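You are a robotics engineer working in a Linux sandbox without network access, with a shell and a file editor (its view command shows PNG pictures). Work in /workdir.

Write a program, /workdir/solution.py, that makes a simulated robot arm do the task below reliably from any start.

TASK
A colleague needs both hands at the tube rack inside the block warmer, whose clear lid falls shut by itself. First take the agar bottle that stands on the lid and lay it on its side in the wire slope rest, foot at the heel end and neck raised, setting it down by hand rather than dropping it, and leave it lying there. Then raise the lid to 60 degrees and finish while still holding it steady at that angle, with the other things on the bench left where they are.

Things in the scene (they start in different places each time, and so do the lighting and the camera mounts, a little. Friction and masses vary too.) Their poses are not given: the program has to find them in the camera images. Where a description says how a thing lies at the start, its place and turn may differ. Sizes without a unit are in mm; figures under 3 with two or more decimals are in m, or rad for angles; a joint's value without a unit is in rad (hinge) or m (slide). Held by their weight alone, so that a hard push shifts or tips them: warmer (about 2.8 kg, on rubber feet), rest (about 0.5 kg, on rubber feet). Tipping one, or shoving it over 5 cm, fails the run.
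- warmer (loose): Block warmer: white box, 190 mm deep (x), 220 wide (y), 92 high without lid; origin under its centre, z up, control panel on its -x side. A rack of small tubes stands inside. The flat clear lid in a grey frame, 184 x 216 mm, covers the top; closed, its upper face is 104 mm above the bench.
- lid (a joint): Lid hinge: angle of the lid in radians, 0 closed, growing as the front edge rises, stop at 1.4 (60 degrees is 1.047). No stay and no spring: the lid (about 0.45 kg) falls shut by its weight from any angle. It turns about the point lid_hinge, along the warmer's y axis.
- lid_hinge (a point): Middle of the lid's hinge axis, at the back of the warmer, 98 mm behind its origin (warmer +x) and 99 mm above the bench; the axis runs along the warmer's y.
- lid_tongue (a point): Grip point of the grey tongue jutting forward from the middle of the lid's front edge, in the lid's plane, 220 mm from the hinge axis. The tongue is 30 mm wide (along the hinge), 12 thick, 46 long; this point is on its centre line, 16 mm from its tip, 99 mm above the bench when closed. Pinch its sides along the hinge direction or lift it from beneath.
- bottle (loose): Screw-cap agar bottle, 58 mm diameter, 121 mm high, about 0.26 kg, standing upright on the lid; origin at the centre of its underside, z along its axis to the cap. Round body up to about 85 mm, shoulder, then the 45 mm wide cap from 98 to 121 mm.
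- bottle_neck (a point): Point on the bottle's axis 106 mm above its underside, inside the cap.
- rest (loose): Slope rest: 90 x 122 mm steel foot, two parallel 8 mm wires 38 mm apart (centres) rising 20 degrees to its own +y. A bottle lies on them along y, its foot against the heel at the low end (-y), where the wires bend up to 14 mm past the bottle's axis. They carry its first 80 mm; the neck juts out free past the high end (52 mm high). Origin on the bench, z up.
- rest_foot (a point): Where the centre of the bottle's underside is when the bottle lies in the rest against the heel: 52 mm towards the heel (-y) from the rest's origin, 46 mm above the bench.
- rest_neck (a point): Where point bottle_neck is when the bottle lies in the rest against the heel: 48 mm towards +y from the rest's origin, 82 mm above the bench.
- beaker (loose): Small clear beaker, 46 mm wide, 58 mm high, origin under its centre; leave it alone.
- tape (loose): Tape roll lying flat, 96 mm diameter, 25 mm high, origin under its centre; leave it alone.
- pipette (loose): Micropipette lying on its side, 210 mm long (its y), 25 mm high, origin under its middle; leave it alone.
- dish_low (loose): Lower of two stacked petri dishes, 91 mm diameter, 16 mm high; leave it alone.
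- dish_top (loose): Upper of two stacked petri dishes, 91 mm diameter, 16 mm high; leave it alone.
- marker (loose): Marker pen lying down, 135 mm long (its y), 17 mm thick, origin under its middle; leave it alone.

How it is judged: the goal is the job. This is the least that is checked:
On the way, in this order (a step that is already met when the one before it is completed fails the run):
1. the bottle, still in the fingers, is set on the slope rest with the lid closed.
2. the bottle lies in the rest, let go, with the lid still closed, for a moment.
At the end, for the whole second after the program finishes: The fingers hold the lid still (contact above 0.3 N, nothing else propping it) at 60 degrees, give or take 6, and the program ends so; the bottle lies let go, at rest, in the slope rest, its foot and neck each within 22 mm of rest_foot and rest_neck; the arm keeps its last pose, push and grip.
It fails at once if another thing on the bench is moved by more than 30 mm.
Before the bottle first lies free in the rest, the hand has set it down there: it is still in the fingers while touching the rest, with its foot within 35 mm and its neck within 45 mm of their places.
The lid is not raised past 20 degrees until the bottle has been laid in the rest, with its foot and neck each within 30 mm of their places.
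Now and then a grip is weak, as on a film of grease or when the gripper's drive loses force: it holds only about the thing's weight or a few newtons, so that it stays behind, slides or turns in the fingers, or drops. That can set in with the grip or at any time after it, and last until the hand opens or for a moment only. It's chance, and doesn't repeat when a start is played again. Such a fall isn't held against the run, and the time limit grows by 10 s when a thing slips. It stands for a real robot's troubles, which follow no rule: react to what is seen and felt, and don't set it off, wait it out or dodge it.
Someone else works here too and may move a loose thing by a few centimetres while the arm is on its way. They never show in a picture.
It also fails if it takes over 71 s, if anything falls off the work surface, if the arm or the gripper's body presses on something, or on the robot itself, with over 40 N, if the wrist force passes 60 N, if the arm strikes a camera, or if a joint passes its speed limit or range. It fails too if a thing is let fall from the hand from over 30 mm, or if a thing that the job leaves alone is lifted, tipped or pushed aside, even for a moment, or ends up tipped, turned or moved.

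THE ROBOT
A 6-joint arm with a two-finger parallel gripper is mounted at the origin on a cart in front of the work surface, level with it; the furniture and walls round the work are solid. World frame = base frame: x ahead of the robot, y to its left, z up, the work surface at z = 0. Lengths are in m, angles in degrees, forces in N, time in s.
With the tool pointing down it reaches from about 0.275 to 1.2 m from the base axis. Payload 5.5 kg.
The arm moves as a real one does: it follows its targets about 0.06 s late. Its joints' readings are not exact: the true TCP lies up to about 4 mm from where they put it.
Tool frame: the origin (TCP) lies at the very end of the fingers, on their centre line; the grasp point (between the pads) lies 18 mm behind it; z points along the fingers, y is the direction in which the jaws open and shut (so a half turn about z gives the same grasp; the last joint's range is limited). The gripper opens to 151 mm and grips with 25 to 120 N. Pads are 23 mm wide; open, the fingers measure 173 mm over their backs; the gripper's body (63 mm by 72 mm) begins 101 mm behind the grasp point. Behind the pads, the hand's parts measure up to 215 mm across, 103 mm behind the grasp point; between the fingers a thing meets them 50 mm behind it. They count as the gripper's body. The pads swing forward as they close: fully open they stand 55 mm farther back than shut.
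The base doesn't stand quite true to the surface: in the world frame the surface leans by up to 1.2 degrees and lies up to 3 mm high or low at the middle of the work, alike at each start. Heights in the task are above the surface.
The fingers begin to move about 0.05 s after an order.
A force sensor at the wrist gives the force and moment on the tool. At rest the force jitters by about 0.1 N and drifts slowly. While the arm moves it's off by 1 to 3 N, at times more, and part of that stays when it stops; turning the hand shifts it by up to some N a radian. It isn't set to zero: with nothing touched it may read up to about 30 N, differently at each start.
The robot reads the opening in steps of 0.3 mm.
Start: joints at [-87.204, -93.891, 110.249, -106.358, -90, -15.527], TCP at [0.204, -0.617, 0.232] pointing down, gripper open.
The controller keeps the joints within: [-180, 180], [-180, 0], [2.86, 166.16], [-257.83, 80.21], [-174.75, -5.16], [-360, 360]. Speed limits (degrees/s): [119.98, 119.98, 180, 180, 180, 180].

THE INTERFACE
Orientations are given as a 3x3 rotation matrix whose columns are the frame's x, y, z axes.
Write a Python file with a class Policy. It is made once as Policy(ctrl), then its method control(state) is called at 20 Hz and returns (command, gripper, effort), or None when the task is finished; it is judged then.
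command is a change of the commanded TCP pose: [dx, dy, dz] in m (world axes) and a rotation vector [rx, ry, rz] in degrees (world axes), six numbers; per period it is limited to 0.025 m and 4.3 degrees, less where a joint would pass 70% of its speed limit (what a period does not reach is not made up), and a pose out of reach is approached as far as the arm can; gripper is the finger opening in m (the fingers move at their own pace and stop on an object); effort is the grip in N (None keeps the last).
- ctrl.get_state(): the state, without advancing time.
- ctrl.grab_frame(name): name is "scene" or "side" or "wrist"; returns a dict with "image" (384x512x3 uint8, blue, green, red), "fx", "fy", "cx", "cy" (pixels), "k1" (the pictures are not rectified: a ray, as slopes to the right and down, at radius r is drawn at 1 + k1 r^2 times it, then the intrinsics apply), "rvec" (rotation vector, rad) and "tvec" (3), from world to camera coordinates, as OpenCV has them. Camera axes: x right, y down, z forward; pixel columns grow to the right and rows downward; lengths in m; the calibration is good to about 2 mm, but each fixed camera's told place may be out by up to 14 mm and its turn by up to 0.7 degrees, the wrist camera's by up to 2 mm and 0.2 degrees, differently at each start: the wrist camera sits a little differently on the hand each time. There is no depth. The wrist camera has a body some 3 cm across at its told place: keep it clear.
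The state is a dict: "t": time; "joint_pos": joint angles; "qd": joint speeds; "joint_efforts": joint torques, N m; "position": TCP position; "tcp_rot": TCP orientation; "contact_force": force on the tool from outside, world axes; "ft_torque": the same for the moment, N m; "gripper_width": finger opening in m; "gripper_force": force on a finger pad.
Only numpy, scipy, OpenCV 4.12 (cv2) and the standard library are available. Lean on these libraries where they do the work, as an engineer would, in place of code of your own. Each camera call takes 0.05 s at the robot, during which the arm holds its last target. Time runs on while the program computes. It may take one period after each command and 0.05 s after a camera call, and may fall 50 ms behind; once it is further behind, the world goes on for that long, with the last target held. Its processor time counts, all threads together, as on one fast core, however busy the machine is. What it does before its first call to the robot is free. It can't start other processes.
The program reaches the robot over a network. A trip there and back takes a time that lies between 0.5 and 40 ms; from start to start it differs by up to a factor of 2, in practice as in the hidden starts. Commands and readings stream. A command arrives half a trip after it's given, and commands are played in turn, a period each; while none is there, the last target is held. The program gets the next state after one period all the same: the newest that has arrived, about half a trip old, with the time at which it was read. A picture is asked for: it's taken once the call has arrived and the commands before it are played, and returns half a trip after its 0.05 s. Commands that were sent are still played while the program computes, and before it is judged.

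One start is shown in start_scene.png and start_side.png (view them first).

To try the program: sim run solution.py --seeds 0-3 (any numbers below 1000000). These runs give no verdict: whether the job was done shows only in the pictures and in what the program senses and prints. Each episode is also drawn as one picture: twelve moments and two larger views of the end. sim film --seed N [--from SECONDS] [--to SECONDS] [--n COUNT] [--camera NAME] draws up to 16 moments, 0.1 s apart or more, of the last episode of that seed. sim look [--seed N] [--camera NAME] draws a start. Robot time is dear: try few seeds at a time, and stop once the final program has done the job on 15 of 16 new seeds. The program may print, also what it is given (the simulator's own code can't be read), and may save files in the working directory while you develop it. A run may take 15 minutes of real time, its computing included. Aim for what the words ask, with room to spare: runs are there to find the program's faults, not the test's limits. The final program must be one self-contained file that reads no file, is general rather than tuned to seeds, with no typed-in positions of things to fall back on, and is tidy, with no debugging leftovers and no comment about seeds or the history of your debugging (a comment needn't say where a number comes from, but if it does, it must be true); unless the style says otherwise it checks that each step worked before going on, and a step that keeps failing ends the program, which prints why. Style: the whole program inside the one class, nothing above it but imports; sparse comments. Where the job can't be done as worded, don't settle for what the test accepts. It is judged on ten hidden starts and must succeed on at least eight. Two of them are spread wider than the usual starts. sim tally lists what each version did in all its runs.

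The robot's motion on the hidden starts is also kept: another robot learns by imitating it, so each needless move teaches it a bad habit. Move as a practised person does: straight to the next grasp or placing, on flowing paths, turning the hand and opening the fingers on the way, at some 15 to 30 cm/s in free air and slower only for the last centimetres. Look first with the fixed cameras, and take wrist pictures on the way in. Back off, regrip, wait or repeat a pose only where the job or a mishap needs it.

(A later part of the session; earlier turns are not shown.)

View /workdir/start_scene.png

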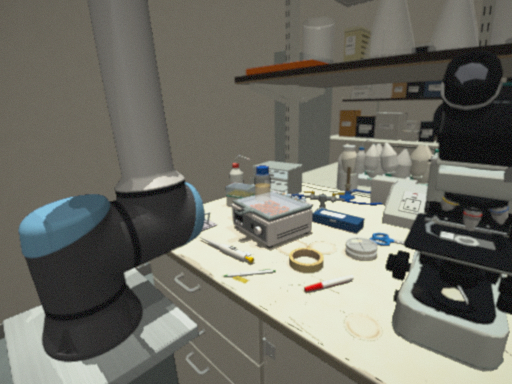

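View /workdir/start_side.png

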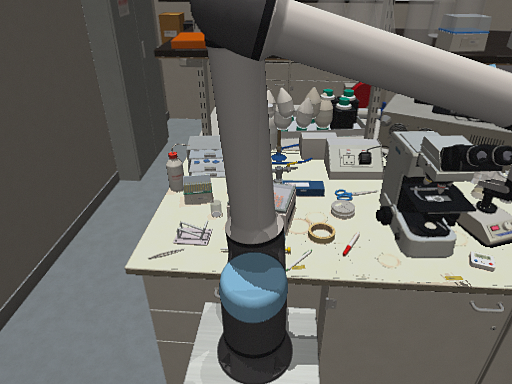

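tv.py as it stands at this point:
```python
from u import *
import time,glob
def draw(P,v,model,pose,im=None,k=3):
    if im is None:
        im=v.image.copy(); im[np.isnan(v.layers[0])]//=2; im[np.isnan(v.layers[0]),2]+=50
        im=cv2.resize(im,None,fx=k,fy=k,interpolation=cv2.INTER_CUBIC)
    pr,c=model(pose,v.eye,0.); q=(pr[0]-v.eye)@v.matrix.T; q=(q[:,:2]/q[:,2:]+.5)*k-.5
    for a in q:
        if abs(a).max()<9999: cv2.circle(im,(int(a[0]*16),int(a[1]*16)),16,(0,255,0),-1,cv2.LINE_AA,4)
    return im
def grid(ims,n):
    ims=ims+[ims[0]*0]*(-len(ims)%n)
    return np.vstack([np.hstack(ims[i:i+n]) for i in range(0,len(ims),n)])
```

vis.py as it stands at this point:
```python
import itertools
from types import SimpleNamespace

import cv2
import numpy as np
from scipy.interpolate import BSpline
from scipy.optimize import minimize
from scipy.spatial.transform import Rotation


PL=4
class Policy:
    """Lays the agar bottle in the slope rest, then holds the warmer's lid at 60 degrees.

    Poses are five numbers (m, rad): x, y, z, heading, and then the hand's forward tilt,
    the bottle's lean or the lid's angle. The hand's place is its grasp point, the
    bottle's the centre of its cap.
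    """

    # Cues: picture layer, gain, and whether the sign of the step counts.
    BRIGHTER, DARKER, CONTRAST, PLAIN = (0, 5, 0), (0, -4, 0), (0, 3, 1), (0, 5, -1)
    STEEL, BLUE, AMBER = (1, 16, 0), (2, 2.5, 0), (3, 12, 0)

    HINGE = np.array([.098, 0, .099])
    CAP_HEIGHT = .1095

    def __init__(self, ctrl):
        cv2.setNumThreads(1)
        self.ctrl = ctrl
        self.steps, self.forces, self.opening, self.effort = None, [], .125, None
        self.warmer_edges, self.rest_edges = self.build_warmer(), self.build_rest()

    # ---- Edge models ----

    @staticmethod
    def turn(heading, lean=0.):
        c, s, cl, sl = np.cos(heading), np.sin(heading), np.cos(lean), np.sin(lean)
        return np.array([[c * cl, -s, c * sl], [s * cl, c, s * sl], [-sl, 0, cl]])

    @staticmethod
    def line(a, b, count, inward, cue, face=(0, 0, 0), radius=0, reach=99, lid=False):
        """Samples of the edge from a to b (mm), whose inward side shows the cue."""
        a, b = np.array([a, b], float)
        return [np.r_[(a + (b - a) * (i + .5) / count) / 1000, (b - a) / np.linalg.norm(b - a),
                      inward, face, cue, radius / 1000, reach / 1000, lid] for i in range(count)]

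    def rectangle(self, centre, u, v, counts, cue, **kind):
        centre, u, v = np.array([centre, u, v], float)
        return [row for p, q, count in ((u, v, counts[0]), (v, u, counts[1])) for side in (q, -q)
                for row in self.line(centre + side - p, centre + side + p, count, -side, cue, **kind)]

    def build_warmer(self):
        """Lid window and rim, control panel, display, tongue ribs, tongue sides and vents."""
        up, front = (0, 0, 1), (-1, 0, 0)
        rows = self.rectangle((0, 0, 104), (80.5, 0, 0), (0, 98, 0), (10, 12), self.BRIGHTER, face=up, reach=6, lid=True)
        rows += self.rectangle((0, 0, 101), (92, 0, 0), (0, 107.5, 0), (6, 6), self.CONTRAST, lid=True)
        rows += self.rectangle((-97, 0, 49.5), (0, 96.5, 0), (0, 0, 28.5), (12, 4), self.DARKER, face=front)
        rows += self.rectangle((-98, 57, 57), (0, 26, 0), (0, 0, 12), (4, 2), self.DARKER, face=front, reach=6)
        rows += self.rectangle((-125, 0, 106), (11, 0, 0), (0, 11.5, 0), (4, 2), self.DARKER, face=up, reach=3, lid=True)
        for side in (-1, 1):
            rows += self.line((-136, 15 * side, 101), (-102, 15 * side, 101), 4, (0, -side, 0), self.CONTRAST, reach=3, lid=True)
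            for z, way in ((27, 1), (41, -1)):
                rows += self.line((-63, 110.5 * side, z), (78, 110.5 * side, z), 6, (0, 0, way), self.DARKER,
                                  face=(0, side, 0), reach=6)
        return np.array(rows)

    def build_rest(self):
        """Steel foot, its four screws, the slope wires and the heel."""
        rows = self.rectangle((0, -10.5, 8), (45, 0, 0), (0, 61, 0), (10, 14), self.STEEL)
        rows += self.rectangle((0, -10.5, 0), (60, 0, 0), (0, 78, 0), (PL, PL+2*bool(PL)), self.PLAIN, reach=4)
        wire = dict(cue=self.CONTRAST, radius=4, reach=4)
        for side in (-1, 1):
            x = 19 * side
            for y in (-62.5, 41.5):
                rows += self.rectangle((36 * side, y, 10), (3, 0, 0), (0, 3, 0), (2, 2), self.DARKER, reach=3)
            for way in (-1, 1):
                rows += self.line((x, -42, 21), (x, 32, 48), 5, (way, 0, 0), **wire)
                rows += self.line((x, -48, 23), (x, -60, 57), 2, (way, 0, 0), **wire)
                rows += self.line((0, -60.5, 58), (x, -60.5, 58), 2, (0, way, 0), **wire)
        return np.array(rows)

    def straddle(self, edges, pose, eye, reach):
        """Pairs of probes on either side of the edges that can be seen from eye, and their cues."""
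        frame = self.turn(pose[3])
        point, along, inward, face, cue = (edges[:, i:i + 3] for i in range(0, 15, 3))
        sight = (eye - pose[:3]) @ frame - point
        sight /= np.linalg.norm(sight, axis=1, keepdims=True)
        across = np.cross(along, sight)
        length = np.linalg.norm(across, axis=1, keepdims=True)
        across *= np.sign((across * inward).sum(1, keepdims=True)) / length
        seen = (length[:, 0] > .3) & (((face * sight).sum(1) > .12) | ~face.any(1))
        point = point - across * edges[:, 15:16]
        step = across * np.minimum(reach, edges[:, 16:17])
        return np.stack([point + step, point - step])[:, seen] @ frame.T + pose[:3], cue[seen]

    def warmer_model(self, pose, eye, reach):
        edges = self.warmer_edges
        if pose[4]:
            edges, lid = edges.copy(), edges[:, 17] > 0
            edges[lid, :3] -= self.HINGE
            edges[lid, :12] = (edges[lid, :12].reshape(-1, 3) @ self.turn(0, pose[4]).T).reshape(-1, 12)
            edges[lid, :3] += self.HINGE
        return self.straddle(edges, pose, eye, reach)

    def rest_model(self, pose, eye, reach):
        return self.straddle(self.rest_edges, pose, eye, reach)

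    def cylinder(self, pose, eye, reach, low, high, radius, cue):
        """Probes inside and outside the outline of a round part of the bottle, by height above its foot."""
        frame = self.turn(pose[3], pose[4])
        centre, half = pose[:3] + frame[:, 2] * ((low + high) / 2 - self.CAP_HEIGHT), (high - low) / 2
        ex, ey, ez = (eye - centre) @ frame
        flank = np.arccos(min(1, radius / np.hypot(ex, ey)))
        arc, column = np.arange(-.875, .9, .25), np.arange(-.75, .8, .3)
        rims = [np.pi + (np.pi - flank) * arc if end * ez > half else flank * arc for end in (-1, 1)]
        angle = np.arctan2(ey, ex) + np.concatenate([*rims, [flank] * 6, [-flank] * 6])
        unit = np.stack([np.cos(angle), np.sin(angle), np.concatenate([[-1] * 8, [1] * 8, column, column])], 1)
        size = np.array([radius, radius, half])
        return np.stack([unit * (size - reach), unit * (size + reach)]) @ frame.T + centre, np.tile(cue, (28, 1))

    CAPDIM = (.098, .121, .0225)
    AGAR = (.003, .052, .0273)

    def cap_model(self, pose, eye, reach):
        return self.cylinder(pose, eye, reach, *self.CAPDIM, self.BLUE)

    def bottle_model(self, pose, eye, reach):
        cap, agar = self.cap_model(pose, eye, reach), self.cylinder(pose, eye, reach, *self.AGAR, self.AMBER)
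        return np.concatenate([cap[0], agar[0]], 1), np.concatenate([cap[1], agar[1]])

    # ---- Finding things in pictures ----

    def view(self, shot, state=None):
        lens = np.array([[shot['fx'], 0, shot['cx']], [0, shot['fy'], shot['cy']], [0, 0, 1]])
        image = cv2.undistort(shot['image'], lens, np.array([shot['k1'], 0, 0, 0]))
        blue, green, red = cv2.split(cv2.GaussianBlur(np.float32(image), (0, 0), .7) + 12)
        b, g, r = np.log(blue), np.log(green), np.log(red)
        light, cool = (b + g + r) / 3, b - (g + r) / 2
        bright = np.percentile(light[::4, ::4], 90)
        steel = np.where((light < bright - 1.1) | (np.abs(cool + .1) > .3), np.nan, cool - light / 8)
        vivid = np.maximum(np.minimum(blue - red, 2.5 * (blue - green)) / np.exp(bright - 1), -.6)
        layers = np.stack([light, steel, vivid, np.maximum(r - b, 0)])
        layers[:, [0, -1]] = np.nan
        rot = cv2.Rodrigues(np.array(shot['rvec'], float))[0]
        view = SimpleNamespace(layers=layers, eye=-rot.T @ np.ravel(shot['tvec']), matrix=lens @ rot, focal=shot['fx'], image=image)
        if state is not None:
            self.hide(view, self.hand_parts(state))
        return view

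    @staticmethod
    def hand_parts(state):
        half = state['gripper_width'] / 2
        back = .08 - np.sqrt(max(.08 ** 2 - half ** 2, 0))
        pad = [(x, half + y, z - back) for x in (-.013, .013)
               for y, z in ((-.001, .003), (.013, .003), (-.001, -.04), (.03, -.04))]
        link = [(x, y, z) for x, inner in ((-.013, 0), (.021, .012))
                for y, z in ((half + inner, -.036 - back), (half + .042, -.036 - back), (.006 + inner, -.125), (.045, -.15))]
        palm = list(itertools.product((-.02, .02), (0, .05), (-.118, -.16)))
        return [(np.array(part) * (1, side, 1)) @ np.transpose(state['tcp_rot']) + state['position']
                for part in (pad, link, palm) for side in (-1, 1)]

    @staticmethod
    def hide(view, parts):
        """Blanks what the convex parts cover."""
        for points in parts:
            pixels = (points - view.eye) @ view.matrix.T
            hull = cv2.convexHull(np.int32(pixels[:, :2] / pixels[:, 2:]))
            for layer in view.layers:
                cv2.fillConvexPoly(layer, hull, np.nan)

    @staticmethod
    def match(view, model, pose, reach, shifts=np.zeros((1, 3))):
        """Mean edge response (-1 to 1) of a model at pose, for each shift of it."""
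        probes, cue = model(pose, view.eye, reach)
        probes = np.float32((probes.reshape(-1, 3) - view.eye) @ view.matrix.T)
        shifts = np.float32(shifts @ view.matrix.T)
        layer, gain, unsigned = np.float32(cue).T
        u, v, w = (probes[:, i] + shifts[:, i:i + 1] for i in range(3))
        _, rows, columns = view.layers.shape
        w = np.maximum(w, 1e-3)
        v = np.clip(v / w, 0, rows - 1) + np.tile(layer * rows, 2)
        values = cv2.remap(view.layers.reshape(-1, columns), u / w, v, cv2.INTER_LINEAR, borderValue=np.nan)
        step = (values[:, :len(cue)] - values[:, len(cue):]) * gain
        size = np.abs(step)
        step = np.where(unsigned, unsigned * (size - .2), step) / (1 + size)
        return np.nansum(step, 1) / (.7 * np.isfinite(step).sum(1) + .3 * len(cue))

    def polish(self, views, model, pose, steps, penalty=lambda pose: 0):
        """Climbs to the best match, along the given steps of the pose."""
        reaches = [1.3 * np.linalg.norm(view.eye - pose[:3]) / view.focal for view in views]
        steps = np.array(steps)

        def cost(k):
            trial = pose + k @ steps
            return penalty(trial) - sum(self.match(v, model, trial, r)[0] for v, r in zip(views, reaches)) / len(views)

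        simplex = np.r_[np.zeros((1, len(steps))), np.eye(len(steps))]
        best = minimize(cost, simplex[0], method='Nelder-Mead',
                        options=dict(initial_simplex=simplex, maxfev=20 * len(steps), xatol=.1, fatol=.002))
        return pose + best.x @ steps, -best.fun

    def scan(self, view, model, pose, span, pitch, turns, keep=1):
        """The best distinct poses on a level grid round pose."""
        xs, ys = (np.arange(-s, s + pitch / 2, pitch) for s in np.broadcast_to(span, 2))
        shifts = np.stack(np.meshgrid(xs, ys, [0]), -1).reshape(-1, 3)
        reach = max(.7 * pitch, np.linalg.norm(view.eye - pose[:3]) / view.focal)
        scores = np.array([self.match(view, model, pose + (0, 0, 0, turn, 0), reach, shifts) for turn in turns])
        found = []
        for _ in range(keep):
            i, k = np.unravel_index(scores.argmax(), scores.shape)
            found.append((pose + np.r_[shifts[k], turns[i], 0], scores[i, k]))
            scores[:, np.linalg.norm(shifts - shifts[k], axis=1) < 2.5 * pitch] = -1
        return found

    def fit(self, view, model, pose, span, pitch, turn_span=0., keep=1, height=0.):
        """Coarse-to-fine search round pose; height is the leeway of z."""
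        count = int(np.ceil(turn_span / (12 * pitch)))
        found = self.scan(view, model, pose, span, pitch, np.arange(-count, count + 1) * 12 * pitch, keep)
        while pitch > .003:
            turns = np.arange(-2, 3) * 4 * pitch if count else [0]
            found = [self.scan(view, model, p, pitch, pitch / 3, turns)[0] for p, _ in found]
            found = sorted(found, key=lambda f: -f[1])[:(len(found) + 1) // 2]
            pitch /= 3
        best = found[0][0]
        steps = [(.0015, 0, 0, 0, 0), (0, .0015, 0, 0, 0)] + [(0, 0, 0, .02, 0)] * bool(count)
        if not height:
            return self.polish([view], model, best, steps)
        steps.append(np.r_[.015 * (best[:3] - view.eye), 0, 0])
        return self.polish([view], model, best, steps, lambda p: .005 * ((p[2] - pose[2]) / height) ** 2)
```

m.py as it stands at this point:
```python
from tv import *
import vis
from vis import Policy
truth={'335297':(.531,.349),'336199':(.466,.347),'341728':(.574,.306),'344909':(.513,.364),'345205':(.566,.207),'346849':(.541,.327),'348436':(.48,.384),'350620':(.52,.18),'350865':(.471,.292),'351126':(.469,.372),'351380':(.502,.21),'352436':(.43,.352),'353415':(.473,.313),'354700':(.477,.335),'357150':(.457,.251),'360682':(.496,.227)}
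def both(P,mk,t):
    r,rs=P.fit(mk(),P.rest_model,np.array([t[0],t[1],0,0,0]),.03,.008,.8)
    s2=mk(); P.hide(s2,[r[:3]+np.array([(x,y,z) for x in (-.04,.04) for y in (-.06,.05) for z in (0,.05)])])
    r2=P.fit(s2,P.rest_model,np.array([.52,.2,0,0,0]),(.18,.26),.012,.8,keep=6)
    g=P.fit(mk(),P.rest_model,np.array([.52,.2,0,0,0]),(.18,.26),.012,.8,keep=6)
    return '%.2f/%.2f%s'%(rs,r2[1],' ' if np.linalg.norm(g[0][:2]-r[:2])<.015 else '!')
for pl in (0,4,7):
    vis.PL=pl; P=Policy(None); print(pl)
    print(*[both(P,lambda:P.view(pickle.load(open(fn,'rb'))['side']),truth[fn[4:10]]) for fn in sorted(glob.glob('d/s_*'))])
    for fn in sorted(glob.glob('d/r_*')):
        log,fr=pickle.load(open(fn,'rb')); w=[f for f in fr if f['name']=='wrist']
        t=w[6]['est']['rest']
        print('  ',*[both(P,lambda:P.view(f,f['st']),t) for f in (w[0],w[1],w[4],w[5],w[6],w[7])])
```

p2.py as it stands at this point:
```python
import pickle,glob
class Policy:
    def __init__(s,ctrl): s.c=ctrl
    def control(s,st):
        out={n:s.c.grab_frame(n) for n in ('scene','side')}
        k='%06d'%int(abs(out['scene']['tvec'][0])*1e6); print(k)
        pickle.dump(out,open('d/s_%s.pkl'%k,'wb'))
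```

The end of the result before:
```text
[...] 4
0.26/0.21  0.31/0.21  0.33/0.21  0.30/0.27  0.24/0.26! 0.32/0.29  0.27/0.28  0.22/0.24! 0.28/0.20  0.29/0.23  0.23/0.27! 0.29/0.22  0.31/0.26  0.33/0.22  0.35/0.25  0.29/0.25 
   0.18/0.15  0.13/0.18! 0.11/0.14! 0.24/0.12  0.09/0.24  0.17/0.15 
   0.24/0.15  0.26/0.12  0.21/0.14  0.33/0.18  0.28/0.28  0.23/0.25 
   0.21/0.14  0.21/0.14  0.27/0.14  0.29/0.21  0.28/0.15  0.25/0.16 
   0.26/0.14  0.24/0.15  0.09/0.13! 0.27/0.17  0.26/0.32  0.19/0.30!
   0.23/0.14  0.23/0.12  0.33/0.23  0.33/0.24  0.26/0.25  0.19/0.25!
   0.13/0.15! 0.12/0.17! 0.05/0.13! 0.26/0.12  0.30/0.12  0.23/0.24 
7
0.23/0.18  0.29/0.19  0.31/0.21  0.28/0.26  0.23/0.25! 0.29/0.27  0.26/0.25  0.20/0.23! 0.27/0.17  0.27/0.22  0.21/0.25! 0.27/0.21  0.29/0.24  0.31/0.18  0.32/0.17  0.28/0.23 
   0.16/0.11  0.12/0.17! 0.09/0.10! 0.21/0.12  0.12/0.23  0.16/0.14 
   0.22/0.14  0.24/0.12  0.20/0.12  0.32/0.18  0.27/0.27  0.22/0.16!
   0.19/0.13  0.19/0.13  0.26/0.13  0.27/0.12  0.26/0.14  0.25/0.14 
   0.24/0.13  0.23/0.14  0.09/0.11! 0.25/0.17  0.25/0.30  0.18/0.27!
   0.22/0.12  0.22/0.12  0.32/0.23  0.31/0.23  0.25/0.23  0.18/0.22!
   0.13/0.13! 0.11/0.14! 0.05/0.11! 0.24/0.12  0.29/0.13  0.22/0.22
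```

```bash
cd /workdir; python3 - <<'E'
v=open('vis.py').read()
v=v.replace("""        rows += self.rectangle((0, -10.5, 0), (60, 0, 0), (0, 78, 0), (PL, PL+2*bool(PL)), self.PLAIN, reach=4)
""","").replace("PL=4\n","").replace(", PLAIN = (0, 5, 0), (0, -4, 0), (0, 3, 1), (0, 5, -1)"," = (0, 5, 0), (0, -4, 0), (0, 3, 1)").replace("unsigned * (size - .2)","size - .2")
open('vis.py','w').write(v)
E
cat > m.py <<'E'
from tv import *
from vis import Policy
P=Policy(None)
log,fr=pickle.load(open('d/p1.pkl','rb'))
w=[f for f in fr if f['name']=='wrist']
R=[(P.view(w[i],w[i]['st']),np.array([.493,.2255,.002,.045,0])) for i in (3,5,6,7,8,9,10)]
W=[(P.view(w[i],w[i]['st']),np.array([.611,-.009,.003,.025,0])) for i in (2,3,4,9,10)]
for fn in sorted(glob.glob('d/r_*')):
    log,fr=pickle.load(open(fn,'rb')); w=[f for f in fr if f['name']=='wrist']
    R.append((P.view(w[5],w[5]['st']),w[6]['est']['rest']))
    W+=[(P.view(w[i],w[i]['st']),w[-1]['est']['warmer']) for i in (0,1,-4,-3)]
R=[(v,P.fit(v,P.rest_model,p,.012,.004,.05,height=.003)) for v,p in R]
W0=W;W=[(v,P.fit(v,P.warmer_model,p,.012,.004,.05,height=.01)) for v,p in W]
for v,(p,s) in R: print(p,round(s,2))
for (v,(p,s)),(_,q) in zip(W,W0): print((p-q)[:4]*1000,round(s,2))
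def groups(E,S):
    key=[tuple(np.round(np.r_[e[3:9]/(np.linalg.norm(e[6:9])),e[12:18],e[9:12]],3)) for e in E]
    i=0
    while i<len(E):
        j=i
        while j<len(E) and key[j]==key[i]: j+=1
        e=E[i:j]; out=[]
        n=e[0,6:9]/np.linalg.norm(e[0,6:9]); m=np.cross(e[0,3:6],n)
        best=[]
        for a in np.arange(-3,3.1,.5):
          for b in np.arange(-3,3.1,1):
            e2=e.copy(); e2[:,:3]+=(a*n+b*m)/1000
            sc=[]
            for v,(p,s) in S:
                pr=P.straddle(e2,p,v.eye,1.3*np.linalg.norm(v.eye-p[:3])/v.focal)
                if len(pr[1]): sc.append(P.match(v,lambda *_:pr,p,0)[0])
            best.append((np.mean(sc) if sc else 0,a,b))
        z=[b for b in best if b[1]==0 and b[2]==0][0]; b=max(best)
        print((e[:,:3].mean(0)*1000).round(1),e[0,3:6].round(1),e[0,12:14],'%.2f -> %.2f'%(z[0],b[0]),(b[1]*n+b[2]*m).round(1))
        i=j
groups(P.warmer_edges,W); print(); groups(P.rest_edges,R)
A=[]
for v,(p,s) in R:
    c=v.matrix@(p[:3]-v.eye); c=(c[:2]/c[2]*4).astype(int); im=np.pad(draw(P,v,P.rest_model,p,k=4),((220,220),(220,220),(0,0)))
    A.append(im[c[1]:c[1]+440,c[0]:c[0]+440])
cv2.imwrite('a.png',grid(A[:12],4))
E
python3 m.py
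```

View /workdir/a.png

```text
[0.4939 0.2284 0.003  0.0388 0.    ] 0.31
[0.4914 0.2253 0.0026 0.0455 0.    ] 0.39
[0.4926 0.2255 0.0022 0.0465 0.    ] 0.42
[0.4932 0.2257 0.0022 0.0461 0.    ] 0.37
[0.4947 0.2251 0.0018 0.0486 0.    ] 0.34
[0.4914 0.2259 0.002  0.045  0.    ] 0.37
[0.4916 0.2257 0.002  0.0391 0.    ] 0.38
[0.5433 0.2966 0.0033 0.5419 0.    ] 0.28
[ 0.5321  0.3318  0.0013 -0.1413  0.    ] 0.38
[0.4703 0.2252 0.0019 0.0914 0.    ] 0.07
[0.4301 0.3353 0.0013 0.3762 0.    ] 0.3
[ 0.4639  0.2657  0.0012 -0.1188  0.    ] 0.37
[ 0.4953  0.2511  0.0021 -0.0571  0.    ] 0.28
[-0.0589  1.6984  3.2626 -4.4478] 0.37
[-0.4365 -1.0324  3.0255 -3.6003] 0.37
[-1.3768 -1.0847  2.4681 -3.4451] 0.41
[ 0.4281  0.3386 -1.5862  4.4505] 0.4
[ 0.7507 -0.2358 -1.1333 -1.8602] 0.42
[ -0.1208  -1.7466   3.7272 -11.1561] 0.38
[-1.4518 -1.8952  2.2796 -7.2141] 0.38
[-0.551  -0.0121  0.6229  2.9401] 0.43
[ 0.0699  0.1007 -0.1689  0.9562] 0.39
[0.6791 1.0786 3.9505 4.986 ] 0.32
[ 0.1363 -0.0282  3.5214  0.4146] 0.37
[-0.3346  0.2104  1.3461  6.4867] 0.38
[ 0.1273  0.0495 -0.2158 -0.5648] 0.39
[ 0.4321  0.4626  2.7752 -6.0372] 0.35
[  1.3335  -0.4942   1.6422 -15.985 ] 0.33
[0.6549 0.0007 0.3022 0.5876] 0.44
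[-0.0162 -0.1493  0.0219 -1.0964] 0.4
[ 2.3612  2.6396  2.2861 -8.7526] 0.33
[ 2.1737  0.0241  3.0749 -1.5832] 0.34
[ 0.8137 -0.0035 -1.3118  0.853 ] 0.43
[-0.187  -0.0596  0.1876 -0.1153] 0.4
[ 2.3207  1.8937  3.4654 -1.9751] 0.32
[ 2.3725  0.6535  1.3609 -8.5011] 0.32
[ 0.6273 -0.2746 -0.3849 -0.8784] 0.42
[ 0.1361 -0.0215 -0.1649 -0.0597] 0.35
[0.8406 2.3497 3.9985 0.822 ] 0.39
[0.8949 1.5916 1.9587 1.7583] 0.38
[-1.6905 -1.0845  1.1015  2.5112] 0.4
[ 0.1932  0.1816 -0.2772  0.7447] 0.36
[ -0.  98. 104.] [1. 0. 0.] [0. 5.] 0.29 -> 0.29 [ 0.  0. -0.]
[ -0. -98. 104.] [1. 0. 0.] [0. 5.] 0.32 -> 0.34 [-0.  -0.5 -1. ]
[ 80.5   0.  104. ] [0. 1. 0.] [0. 5.] 0.22 -> 0.22 [ 2.  0. -2.]
[-80.5   0.  104. ] [0. 1. 0.] [0. 5.] 0.37 -> 0.37 [-0.5  0.  -0. ]
[ -0.  107.5 101. ] [1. 0. 0.] [0. 3.] 0.12 -> 0.12 [ 0.   0.5 -1. ]
[  -0.  -107.5  101. ] [1. 0. 0.] [0. 3.] 0.26 -> 0.26 [0. 0. 0.]
[ 92.   0. 101.] [0. 1. 0.] [0. 3.] 0.08 -> 0.08 [ 2.  0. -1.]
[-92.   0. 101.] [0. 1. 0.] [0. 3.] 0.15 -> 0.27 [-3.  0. -1.]
[-97.   0.  78.] [0. 1. 0.] [ 0. -4.] 0.49 -> 0.49 [-0.  0. -1.]
[-97.   0.  21.] [0. 1. 0.] [ 0. -4.] 0.40 -> 0.41 [ 2.  0. -2.]
[-97.   96.5  49.5] [0. 0. 1.] [ 0. -4.] 0.53 -> 0.55 [-2.  -0.5 -0. ]
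[-97.  -96.5  49.5] [0. 0. 1.] [ 0. -4.] 0.53 -> 0.56 [ 1. -1. -0.]
[-98.  57.  69.] [0. 1. 0.] [ 0. -4.] 0.47 -> 0.47 [0.  0.  0.5]
[-98.  57.  45.] [0. 1. 0.] [ 0. -4.] 0.58 -> 0.59 [ 0.   0.  -0.5]
[-98.  83.  57.] [0. 0. 1.] [ 0. -4.] 0.53 -> 0.57 [-1.   1.5  0. ]
[-98.  31.  57.] [0. 0. 1.] [ 0. -4.] 0.57 -> 0.57 [0.  0.5 0. ]
[-125.    11.5  106. ] [1. 0. 0.] [ 0. -4.] 0.32 -> 0.36 [ 0. -1. -0.]
[-125.   -11.5  106. ] [1. 0. 0.] [ 0. -4.] 0.42 -> 0.47 [ 0.  1. -1.]
[-114.    0.  106.] [0. 1. 0.] [ 0. -4.] 0.34 -> 0.58 [2.5 0.  0. ]
[-136.    0.  106.] [0. 1. 0.] [ 0. -4.] 0.56 -> 0.56 [0. 0. 0.]
[-119.  -15.  101.] [1. 0. 0.] [0. 3.] 0.33 -> 0.33 [0. 0. 0.]
[   7.5 -110.5   27. ] [1. 0. 0.] [ 0. -4.] 0.57 -> 0.59 [ 0. -1.  0.]
[   7.5 -110.5   41. ] [1. 0. 0.] [ 0. -4.] 0.54 -> 0.61 [-0.   1.   0.5]
[-119.   15.  101.] [1. 0. 0.] [0. 3.] 0.26 -> 0.29 [ 0.  -0.5  2. ]
[  7.5 110.5  27. ] [1. 0. 0.] [ 0. -4.] 0.00 -> 0.00 [ 0. -3.  3.]
[  7.5 110.5  41. ] [1. 0. 0.] [ 0. -4.] 0.00 -> 0.00 [ 0.  3. -3.]

[-0.  50.5  8. ] [1. 0. 0.] [ 1. 16.] 0.43 -> 0.43 [-0.  -0.5  1. ]
[ -0.  -71.5   8. ] [1. 0. 0.] [ 1. 16.] 0.46 -> 0.50 [ 0.  0. -2.]
[ 45.  -10.5   8. ] [0. 1. 0.] [ 1. 16.] 0.42 -> 0.42 [-0.5  0.   0. ]
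[-45.  -10.5   8. ] [0. 1. 0.] [ 1. 16.] 0.51 -> 0.51 [ 0.  0. -2.]
[-36.  -59.5  10. ] [1. 0. 0.] [ 0. -4.] 0.46 -> 0.50 [-0. -0.  2.]
[-36.  -65.5  10. ] [1. 0. 0.] [ 0. -4.] 0.43 -> 0.44 [0.  0.5 0. ]
[-33.  -62.5  10. ] [0. 1. 0.] [ 0. -4.] 0.47 -> 0.49 [0. 0. 1.]
[-39.  -62.5  10. ] [0. 1. 0.] [ 0. -4.] 0.49 -> 0.49 [0.5 0.  0. ]
[-36.   44.5  10. ] [1. 0. 0.] [ 0. -4.] 0.41 -> 0.47 [-0.  -0.5  2. ]
[-36.   38.5  10. ] [1. 0. 0.] [ 0. -4.] 0.44 -> 0.44 [0. 0. 0.]
[-33.   41.5  10. ] [0. 1. 0.] [ 0. -4.] 0.43 -> 0.45 [-0.5  0.   2. ]
[-39.   41.5  10. ] [0. 1. 0.] [ 0. -4.] 0.44 -> 0.44 [0.5 0.  0. ]
[-19.   -5.   34.5] [0.  0.9 0.3] [0. 3.] 0.04 -> 0.11 [-2.5  1.  -2.8]
[-19. -54.  40.] [ 0.  -0.3  0.9] [0. 3.] 0.22 -> 0.22 [-0.5  0.   0. ]
[ -9.5 -60.5  58. ] [-1.  0.  0.] [0. 3.] 0.12 -> 0.18 [ 0. -2. -2.]
[-19.   -5.   34.5] [0.  0.9 0.3] [0. 3.] 0.13 -> 0.16 [ 2.  -1.   2.8]
[-19. -54.  40.] [ 0.  -0.3  0.9] [0. 3.] 0.22 -> 0.24 [-0.5 -1.9 -0.7]
[ -9.5 -60.5  58. ] [-1.  0.  0.] [0. 3.] 0.12 -> 0.20 [0.  1.5 3. ]
[ 36.  -59.5  10. ] [1. 0. 0.] [ 0. -4.] 0.37 -> 0.40 [-0.  -0.5  2. ]
[ 36.  -65.5  10. ] [1. 0. 0.] [ 0. -4.] 0.36 -> 0.36 [ 0.   0.5 -1. ]
[ 39.  -62.5  10. ] [0. 1. 0.] [ 0. -4.] 0.39 -> 0.40 [0. 0. 1.]
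[ 33.  -62.5  10. ] [0. 1. 0.] [ 0. -4.] 0.43 -> 0.44 [ 0.  0. -1.]
[36.  44.5 10. ] [1. 0. 0.] [ 0. -4.] 0.34 -> 0.35 [-0. -0.  1.]
[36.  38.5 10. ] [1. 0. 0.] [ 0. -4.] 0.18 -> 0.22 [ 0.   1.5 -3. ]
[39.  41.5 10. ] [0. 1. 0.] [ 0. -4.] 0.36 -> 0.37 [-1.  0.  0.]
[33.  41.5 10. ] [0. 1. 0.] [ 0. -4.] 0.19 -> 0.23 [ 0.  0. -2.]
[19.  -5.  34.5] [0.  0.9 0.3] [0. 3.] -0.02 -> 0.06 [-3.   1.  -2.8]
[ 19. -54.  40.] [ 0.  -0.3  0.9] [0. 3.] 0.23 -> 0.23 [ 0.5 -0.  -0. ]
[  9.5 -60.5  58. ] [1. 0. 0.] [0. 3.] 0.08 -> 0.21 [ 0. -3. -2.]
[19.  -5.  34.5] [0.  0.9 0.3] [0. 3.] 0.07 -> 0.13 [ 2.5 -1.   2.8]
[ 19. -54.  40.] [ 0.  -0.3  0.9] [0. 3.] 0.17 -> 0.19 [ 0.5 -1.9 -0.7]
[  9.5 -60.5  58. ] [1. 0. 0.] [0. 3.] 0.10 -> 0.21 [0. 2. 3.]
```

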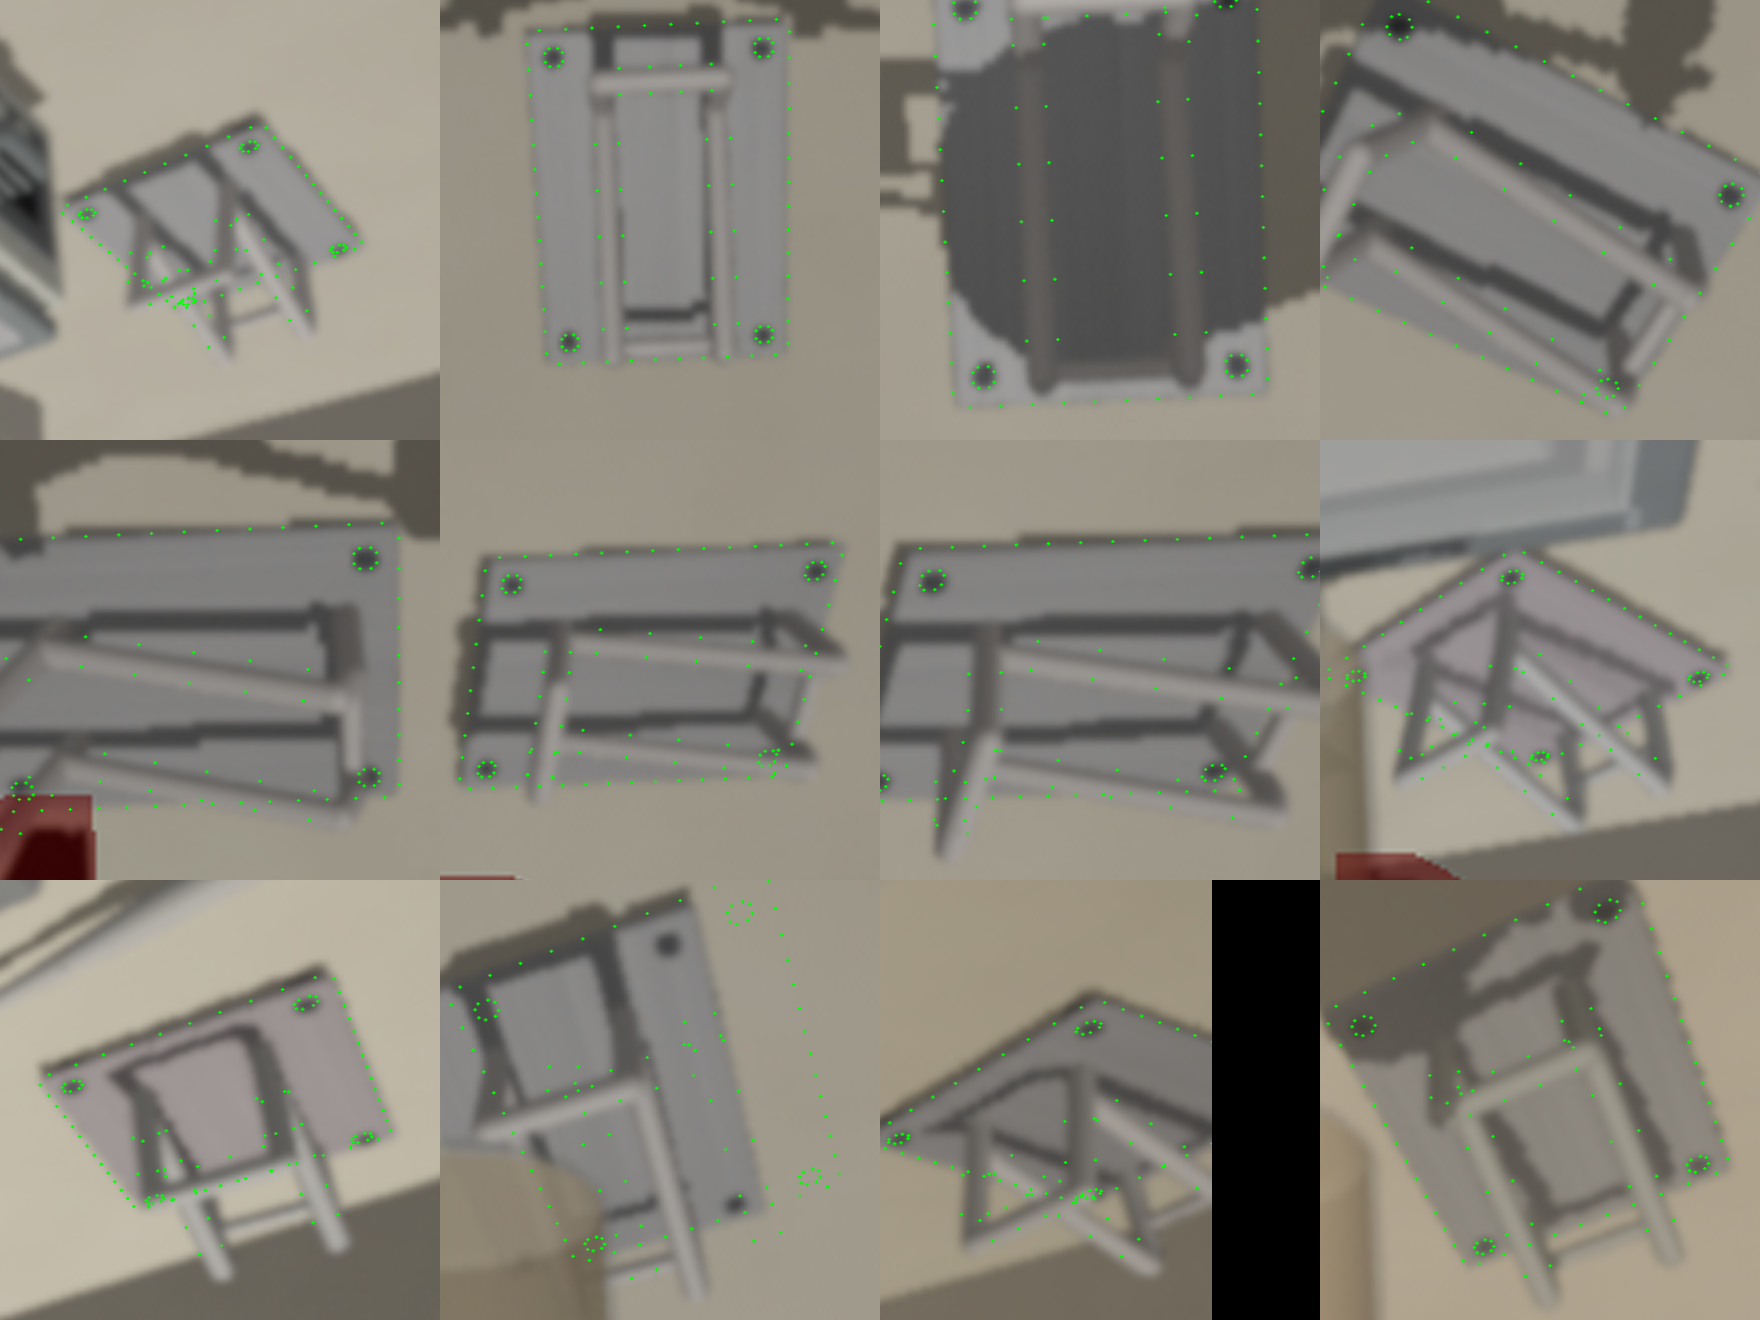

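```bash
cd /workdir; python3 - <<'E'
v=open('vis.py').read()
v=v.replace("(-125, 0, 106), (11, 0, 0), (0, 11.5, 0)","(-124, 0, 106), (12, 0, 0), (0, 10.8, 0)").replace("(0, 0, 101), (92, 0, 0)","(0, 0, 101), (93.5, 0, 0)").replace("(36 * side, y, 10)","(36 * side, y, 11)").replace("((27, 1), (41, -1))","((27, 1), (41.5, -1))").replace("110.5","110")
v=v.replace("(x, 32, 48), 5,","(x, 32, 48), N[0],").replace("(x, -60, 57), 2,","(x, -60, 57), N[1],").replace("(x, -60.5, 58), 2,","(x, -60.5, 58), N[2],").replace("class Policy:","N=(5,2,2)\nclass Policy:")
v+='''
    def bottle_hull(self, pose):
        ring = [(r * np.cos(a), r * np.sin(a), z - self.CAP_HEIGHT) for a in np.arange(12) * np.pi / 6
                for r, z in ((.032, -.002), (.032, .09), (.025, .123))]
        return ring @ self.turn(pose[3], pose[4]).T + pose[:3]
'''
open('vis.py','w').write(v)
E
cat > m.py <<'E'
from tv import *
import vis
from vis import Policy
truth={'335297':(.531,.349),'336199':(.466,.347),'341728':(.574,.306),'344909':(.513,.364),'345205':(.566,.207),'346849':(.541,.327),'348436':(.48,.384),'350620':(.52,.18),'350865':(.471,.292),'351126':(.469,.372),'351380':(.502,.21),'352436':(.43,.352),'353415':(.473,.313),'354700':(.477,.335),'357150':(.457,.251),'360682':(.496,.227)}
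def both(P,mk,t):
    r,rs=P.fit(mk(),P.rest_model,np.array([t[0],t[1],0.002,0,0]),.035,.008,.8,keep=2)
    s2=mk(); P.hide(s2,[r[:3]+np.array([(x,y,z) for x in (-.04,.04) for y in (-.06,.05) for z in (0,.05)])])
    r2=P.fit(s2,P.rest_model,np.array([.52,.2,0,0,0]),(.18,.26),.012,.8,keep=6)
    g=P.fit(mk(),P.rest_model,np.array([.52,.2,0,0,0]),(.18,.26),.012,.8,keep=6)
    return '%.2f/%.2f%s'%(rs,r2[1],' ' if np.linalg.norm(g[0][:2]-r[:2])<.015 else '!')
def held(P,f):
    v=P.view(f,f['st']); st=f['st']; R=st['tcp_rot']; h=np.arctan2(-R[0,1],R[1,1]); t=np.arctan2(-R[2,0],-R[2,2])
    if st['gripper_width']<.06:
        lean=np.radians(55)-t; P.hide(v,[P.bottle_hull(np.r_[st['position']-.018*R[:,2]+P.turn(h,lean)[:,2]*.0575,h,lean])])
    return v
for n in ((5,2,2),(0,3,0),(0,0,0)):
    vis.N=n; P=Policy(None); print(n)
    print(*[both(P,lambda:P.view(pickle.load(open(fn,'rb'))['side']),truth[fn[4:10]]) for fn in sorted(glob.glob('d/s_*'))])
    for fn in sorted(glob.glob('d/r_*')):
        log,fr=pickle.load(open(fn,'rb')); w=[f for f in fr if f['name']=='wrist']
        t=w[7]['est']['rest']
        print('  ',*[both(P,lambda:held(P,f),t) for f in (w[0],w[1],w[4],w[5],w[6],w[7],w[8],w[9])])
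E
python3 m.py
```

```text
(5, 2, 2)
0.31/0.21  0.36/0.25  0.38/0.26  0.36/0.30  0.28/0.29! 0.38/0.31  0.32/0.31  0.25/0.27! 0.34/0.28  0.32/0.27  0.29/0.30  0.34/0.23  0.36/0.30  0.37/0.28  0.41/0.28  0.34/0.28 
   0.21/0.18  0.13/0.17! 0.12/0.15! 0.29/0.18  0.36/0.21  0.29/0.17  0.23/0.17! 0.28/0.16!
   0.27/0.16  0.29/0.17  0.23/0.16  0.39/0.15  0.34/0.28  0.39/0.30  0.24/0.12  0.30/0.18 
   0.25/0.16  0.27/0.14  0.30/0.17  0.37/0.16  0.39/0.14  0.37/0.16  0.35/0.16  0.13/0.18!
   0.31/0.15  0.28/0.16  0.09/0.16! 0.31/0.20  0.44/0.38  0.37/0.37  0.28/0.27  0.36/0.32 
   0.26/0.17  0.27/0.14  0.36/0.25  0.37/0.27  0.34/0.29  0.32/0.29  0.32/0.26  0.24/0.18 
   0.16/0.18! 0.14/0.20! 0.06/0.19! 0.28/0.12  0.39/0.31  0.38/0.29  0.21/0.17  0.26/0.19!
(0, 3, 0)
0.37/0.24  0.42/0.29  0.43/0.25  0.43/0.36  0.34/0.34  0.44/0.38  0.37/0.37  0.28/0.32! 0.39/0.26  0.38/0.31  0.33/0.36! 0.42/0.31  0.41/0.36  0.41/0.32  0.48/0.35  0.43/0.34 
   0.26/0.26  0.16/0.23! 0.15/0.18! 0.38/0.22  0.44/0.27  0.37/0.21  0.27/0.22! 0.33/0.19!
   0.31/0.22  0.34/0.19  0.25/0.19  0.45/0.20  0.44/0.34  0.42/0.35! 0.28/0.20  0.36/0.22 
   0.30/0.18  0.31/0.20  0.37/0.20  0.46/0.19  0.47/0.21  0.45/0.19  0.44/0.22  0.28/0.21!
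   0.35/0.17  0.35/0.21  0.11/0.23! 0.37/0.24  0.50/0.45  0.45/0.43  0.33/0.32  0.42/0.37 
   0.32/0.20  0.32/0.18  0.46/0.18  0.46/0.18  0.42/0.35  0.39/0.34  0.39/0.31  0.28/0.25!
   0.19/0.22! 0.16/0.20! 0.10/0.18! 0.36/0.14  0.51/0.36  0.45/0.22  0.25/0.22  0.30/0.22!
(0, 0, 0)
0.39/0.26  0.43/0.33  0.46/0.29  0.43/0.42  0.37/0.41! 0.46/0.44! 0.37/0.43! 0.29/0.38! 0.44/0.26  0.41/0.33  0.33/0.42  0.47/0.37  0.44/0.42  0.43/0.36  0.52/0.41  0.46/0.39 
   0.26/0.30! 0.18/0.26! 0.17/0.24! 0.39/0.22  0.44/0.31  0.37/0.26  0.29/0.26! 0.35/0.21!
   0.32/0.28  0.34/0.24  0.24/0.24  0.46/0.21  0.44/0.34  0.42/0.35  0.29/0.18  0.38/0.25 
   0.31/0.20  0.32/0.26  0.39/0.22! 0.49/0.21  0.47/0.25  0.45/0.24  0.44/0.24  0.30/0.24!
   0.37/0.19  0.37/0.24  0.12/0.24! 0.39/0.24  0.50/0.45  0.45/0.43  0.36/0.35  0.45/0.40 
   0.33/0.25  0.33/0.22  0.50/0.32  0.50/0.34  0.42/0.35  0.39/0.34  0.39/0.31  0.30/0.27 
   0.20/0.27! 0.19/0.26! 0.13/0.17! 0.35/0.18  0.51/0.24  0.45/0.33  0.28/0.24! 0.33/0.24!
```

```bash
cd /workdir; cat > m2.py <<'E'
exec(open('m.py').read().split("for n in ((")[0])
vis.N=(0,3,0); P=Policy(None); A=[]
def tile(v,p):
    c=v.matrix@(p[:3]-v.eye); c=(c[:2]/c[2]*3).astype(int); im=draw(P,v,P.rest_model,p,k=3)
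    st=cv2.resize(np.nan_to_num(v.layers[1]-np.nanmedian(v.layers[1]),nan=-9),None,fx=3,fy=3,interpolation=0); st=cv2.cvtColor(np.uint8(np.clip(st*500+100,0,255)),8)
    for i in (im,st): A.append(np.pad(i,((200,200),(200,200),(0,0)))[c[1]:c[1]+400,c[0]:c[0]+400])
for k,i in (('352436',6),('352436',7),('357150',6),('346849',7),('360682',0),('341728',0)):
    log,fr=pickle.load(open(glob.glob('d/r_%s*'%k)[0],'rb')); w=[f for f in fr if f['name']=='wrist']; r=w[7]['est']['rest']
    s2=held(P,w[i]); P.hide(s2,[r[:3]+np.array([(x,y,z) for x in (-.04,.04) for y in (-.06,.05) for z in (0,.05)])])
    r2=P.fit(s2,P.rest_model,np.array([.52,.2,0,0,0]),(.18,.26),.012,.8,keep=6); print(r2); tile(s2,r2[0])
for k in ('344909','348436'):
    v=P.view(pickle.load(open('d/s_%s.pkl'%k,'rb'))['side']); tile(v,np.array([.6,.3,0,0,0]))
cv2.imwrite('a.png',grid(A,4))
E
python3 m2.py
```

View /workdir/a.png

```text
(array([0.4292, 0.334 , 0.    , 0.3772, 0.    ]), np.float64(0.448880675169277))
(array([0.4293, 0.3331, 0.    , 0.3825, 0.    ]), np.float64(0.4324741166891511))
(array([ 0.4641,  0.2657,  0.    , -0.1037,  0.    ]), np.float64(0.3400474732075263))
(array([ 0.5201,  0.3525,  0.    , -0.1393,  0.    ]), np.float64(0.3452812319313174))
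(array([0.6058, 0.0536, 0.    , 0.3386, 0.    ]), np.float64(0.21748453637828))
(array([ 0.5376,  0.0486,  0.    , -0.1624,  0.    ]), np.float64(0.2574402329611913))
```

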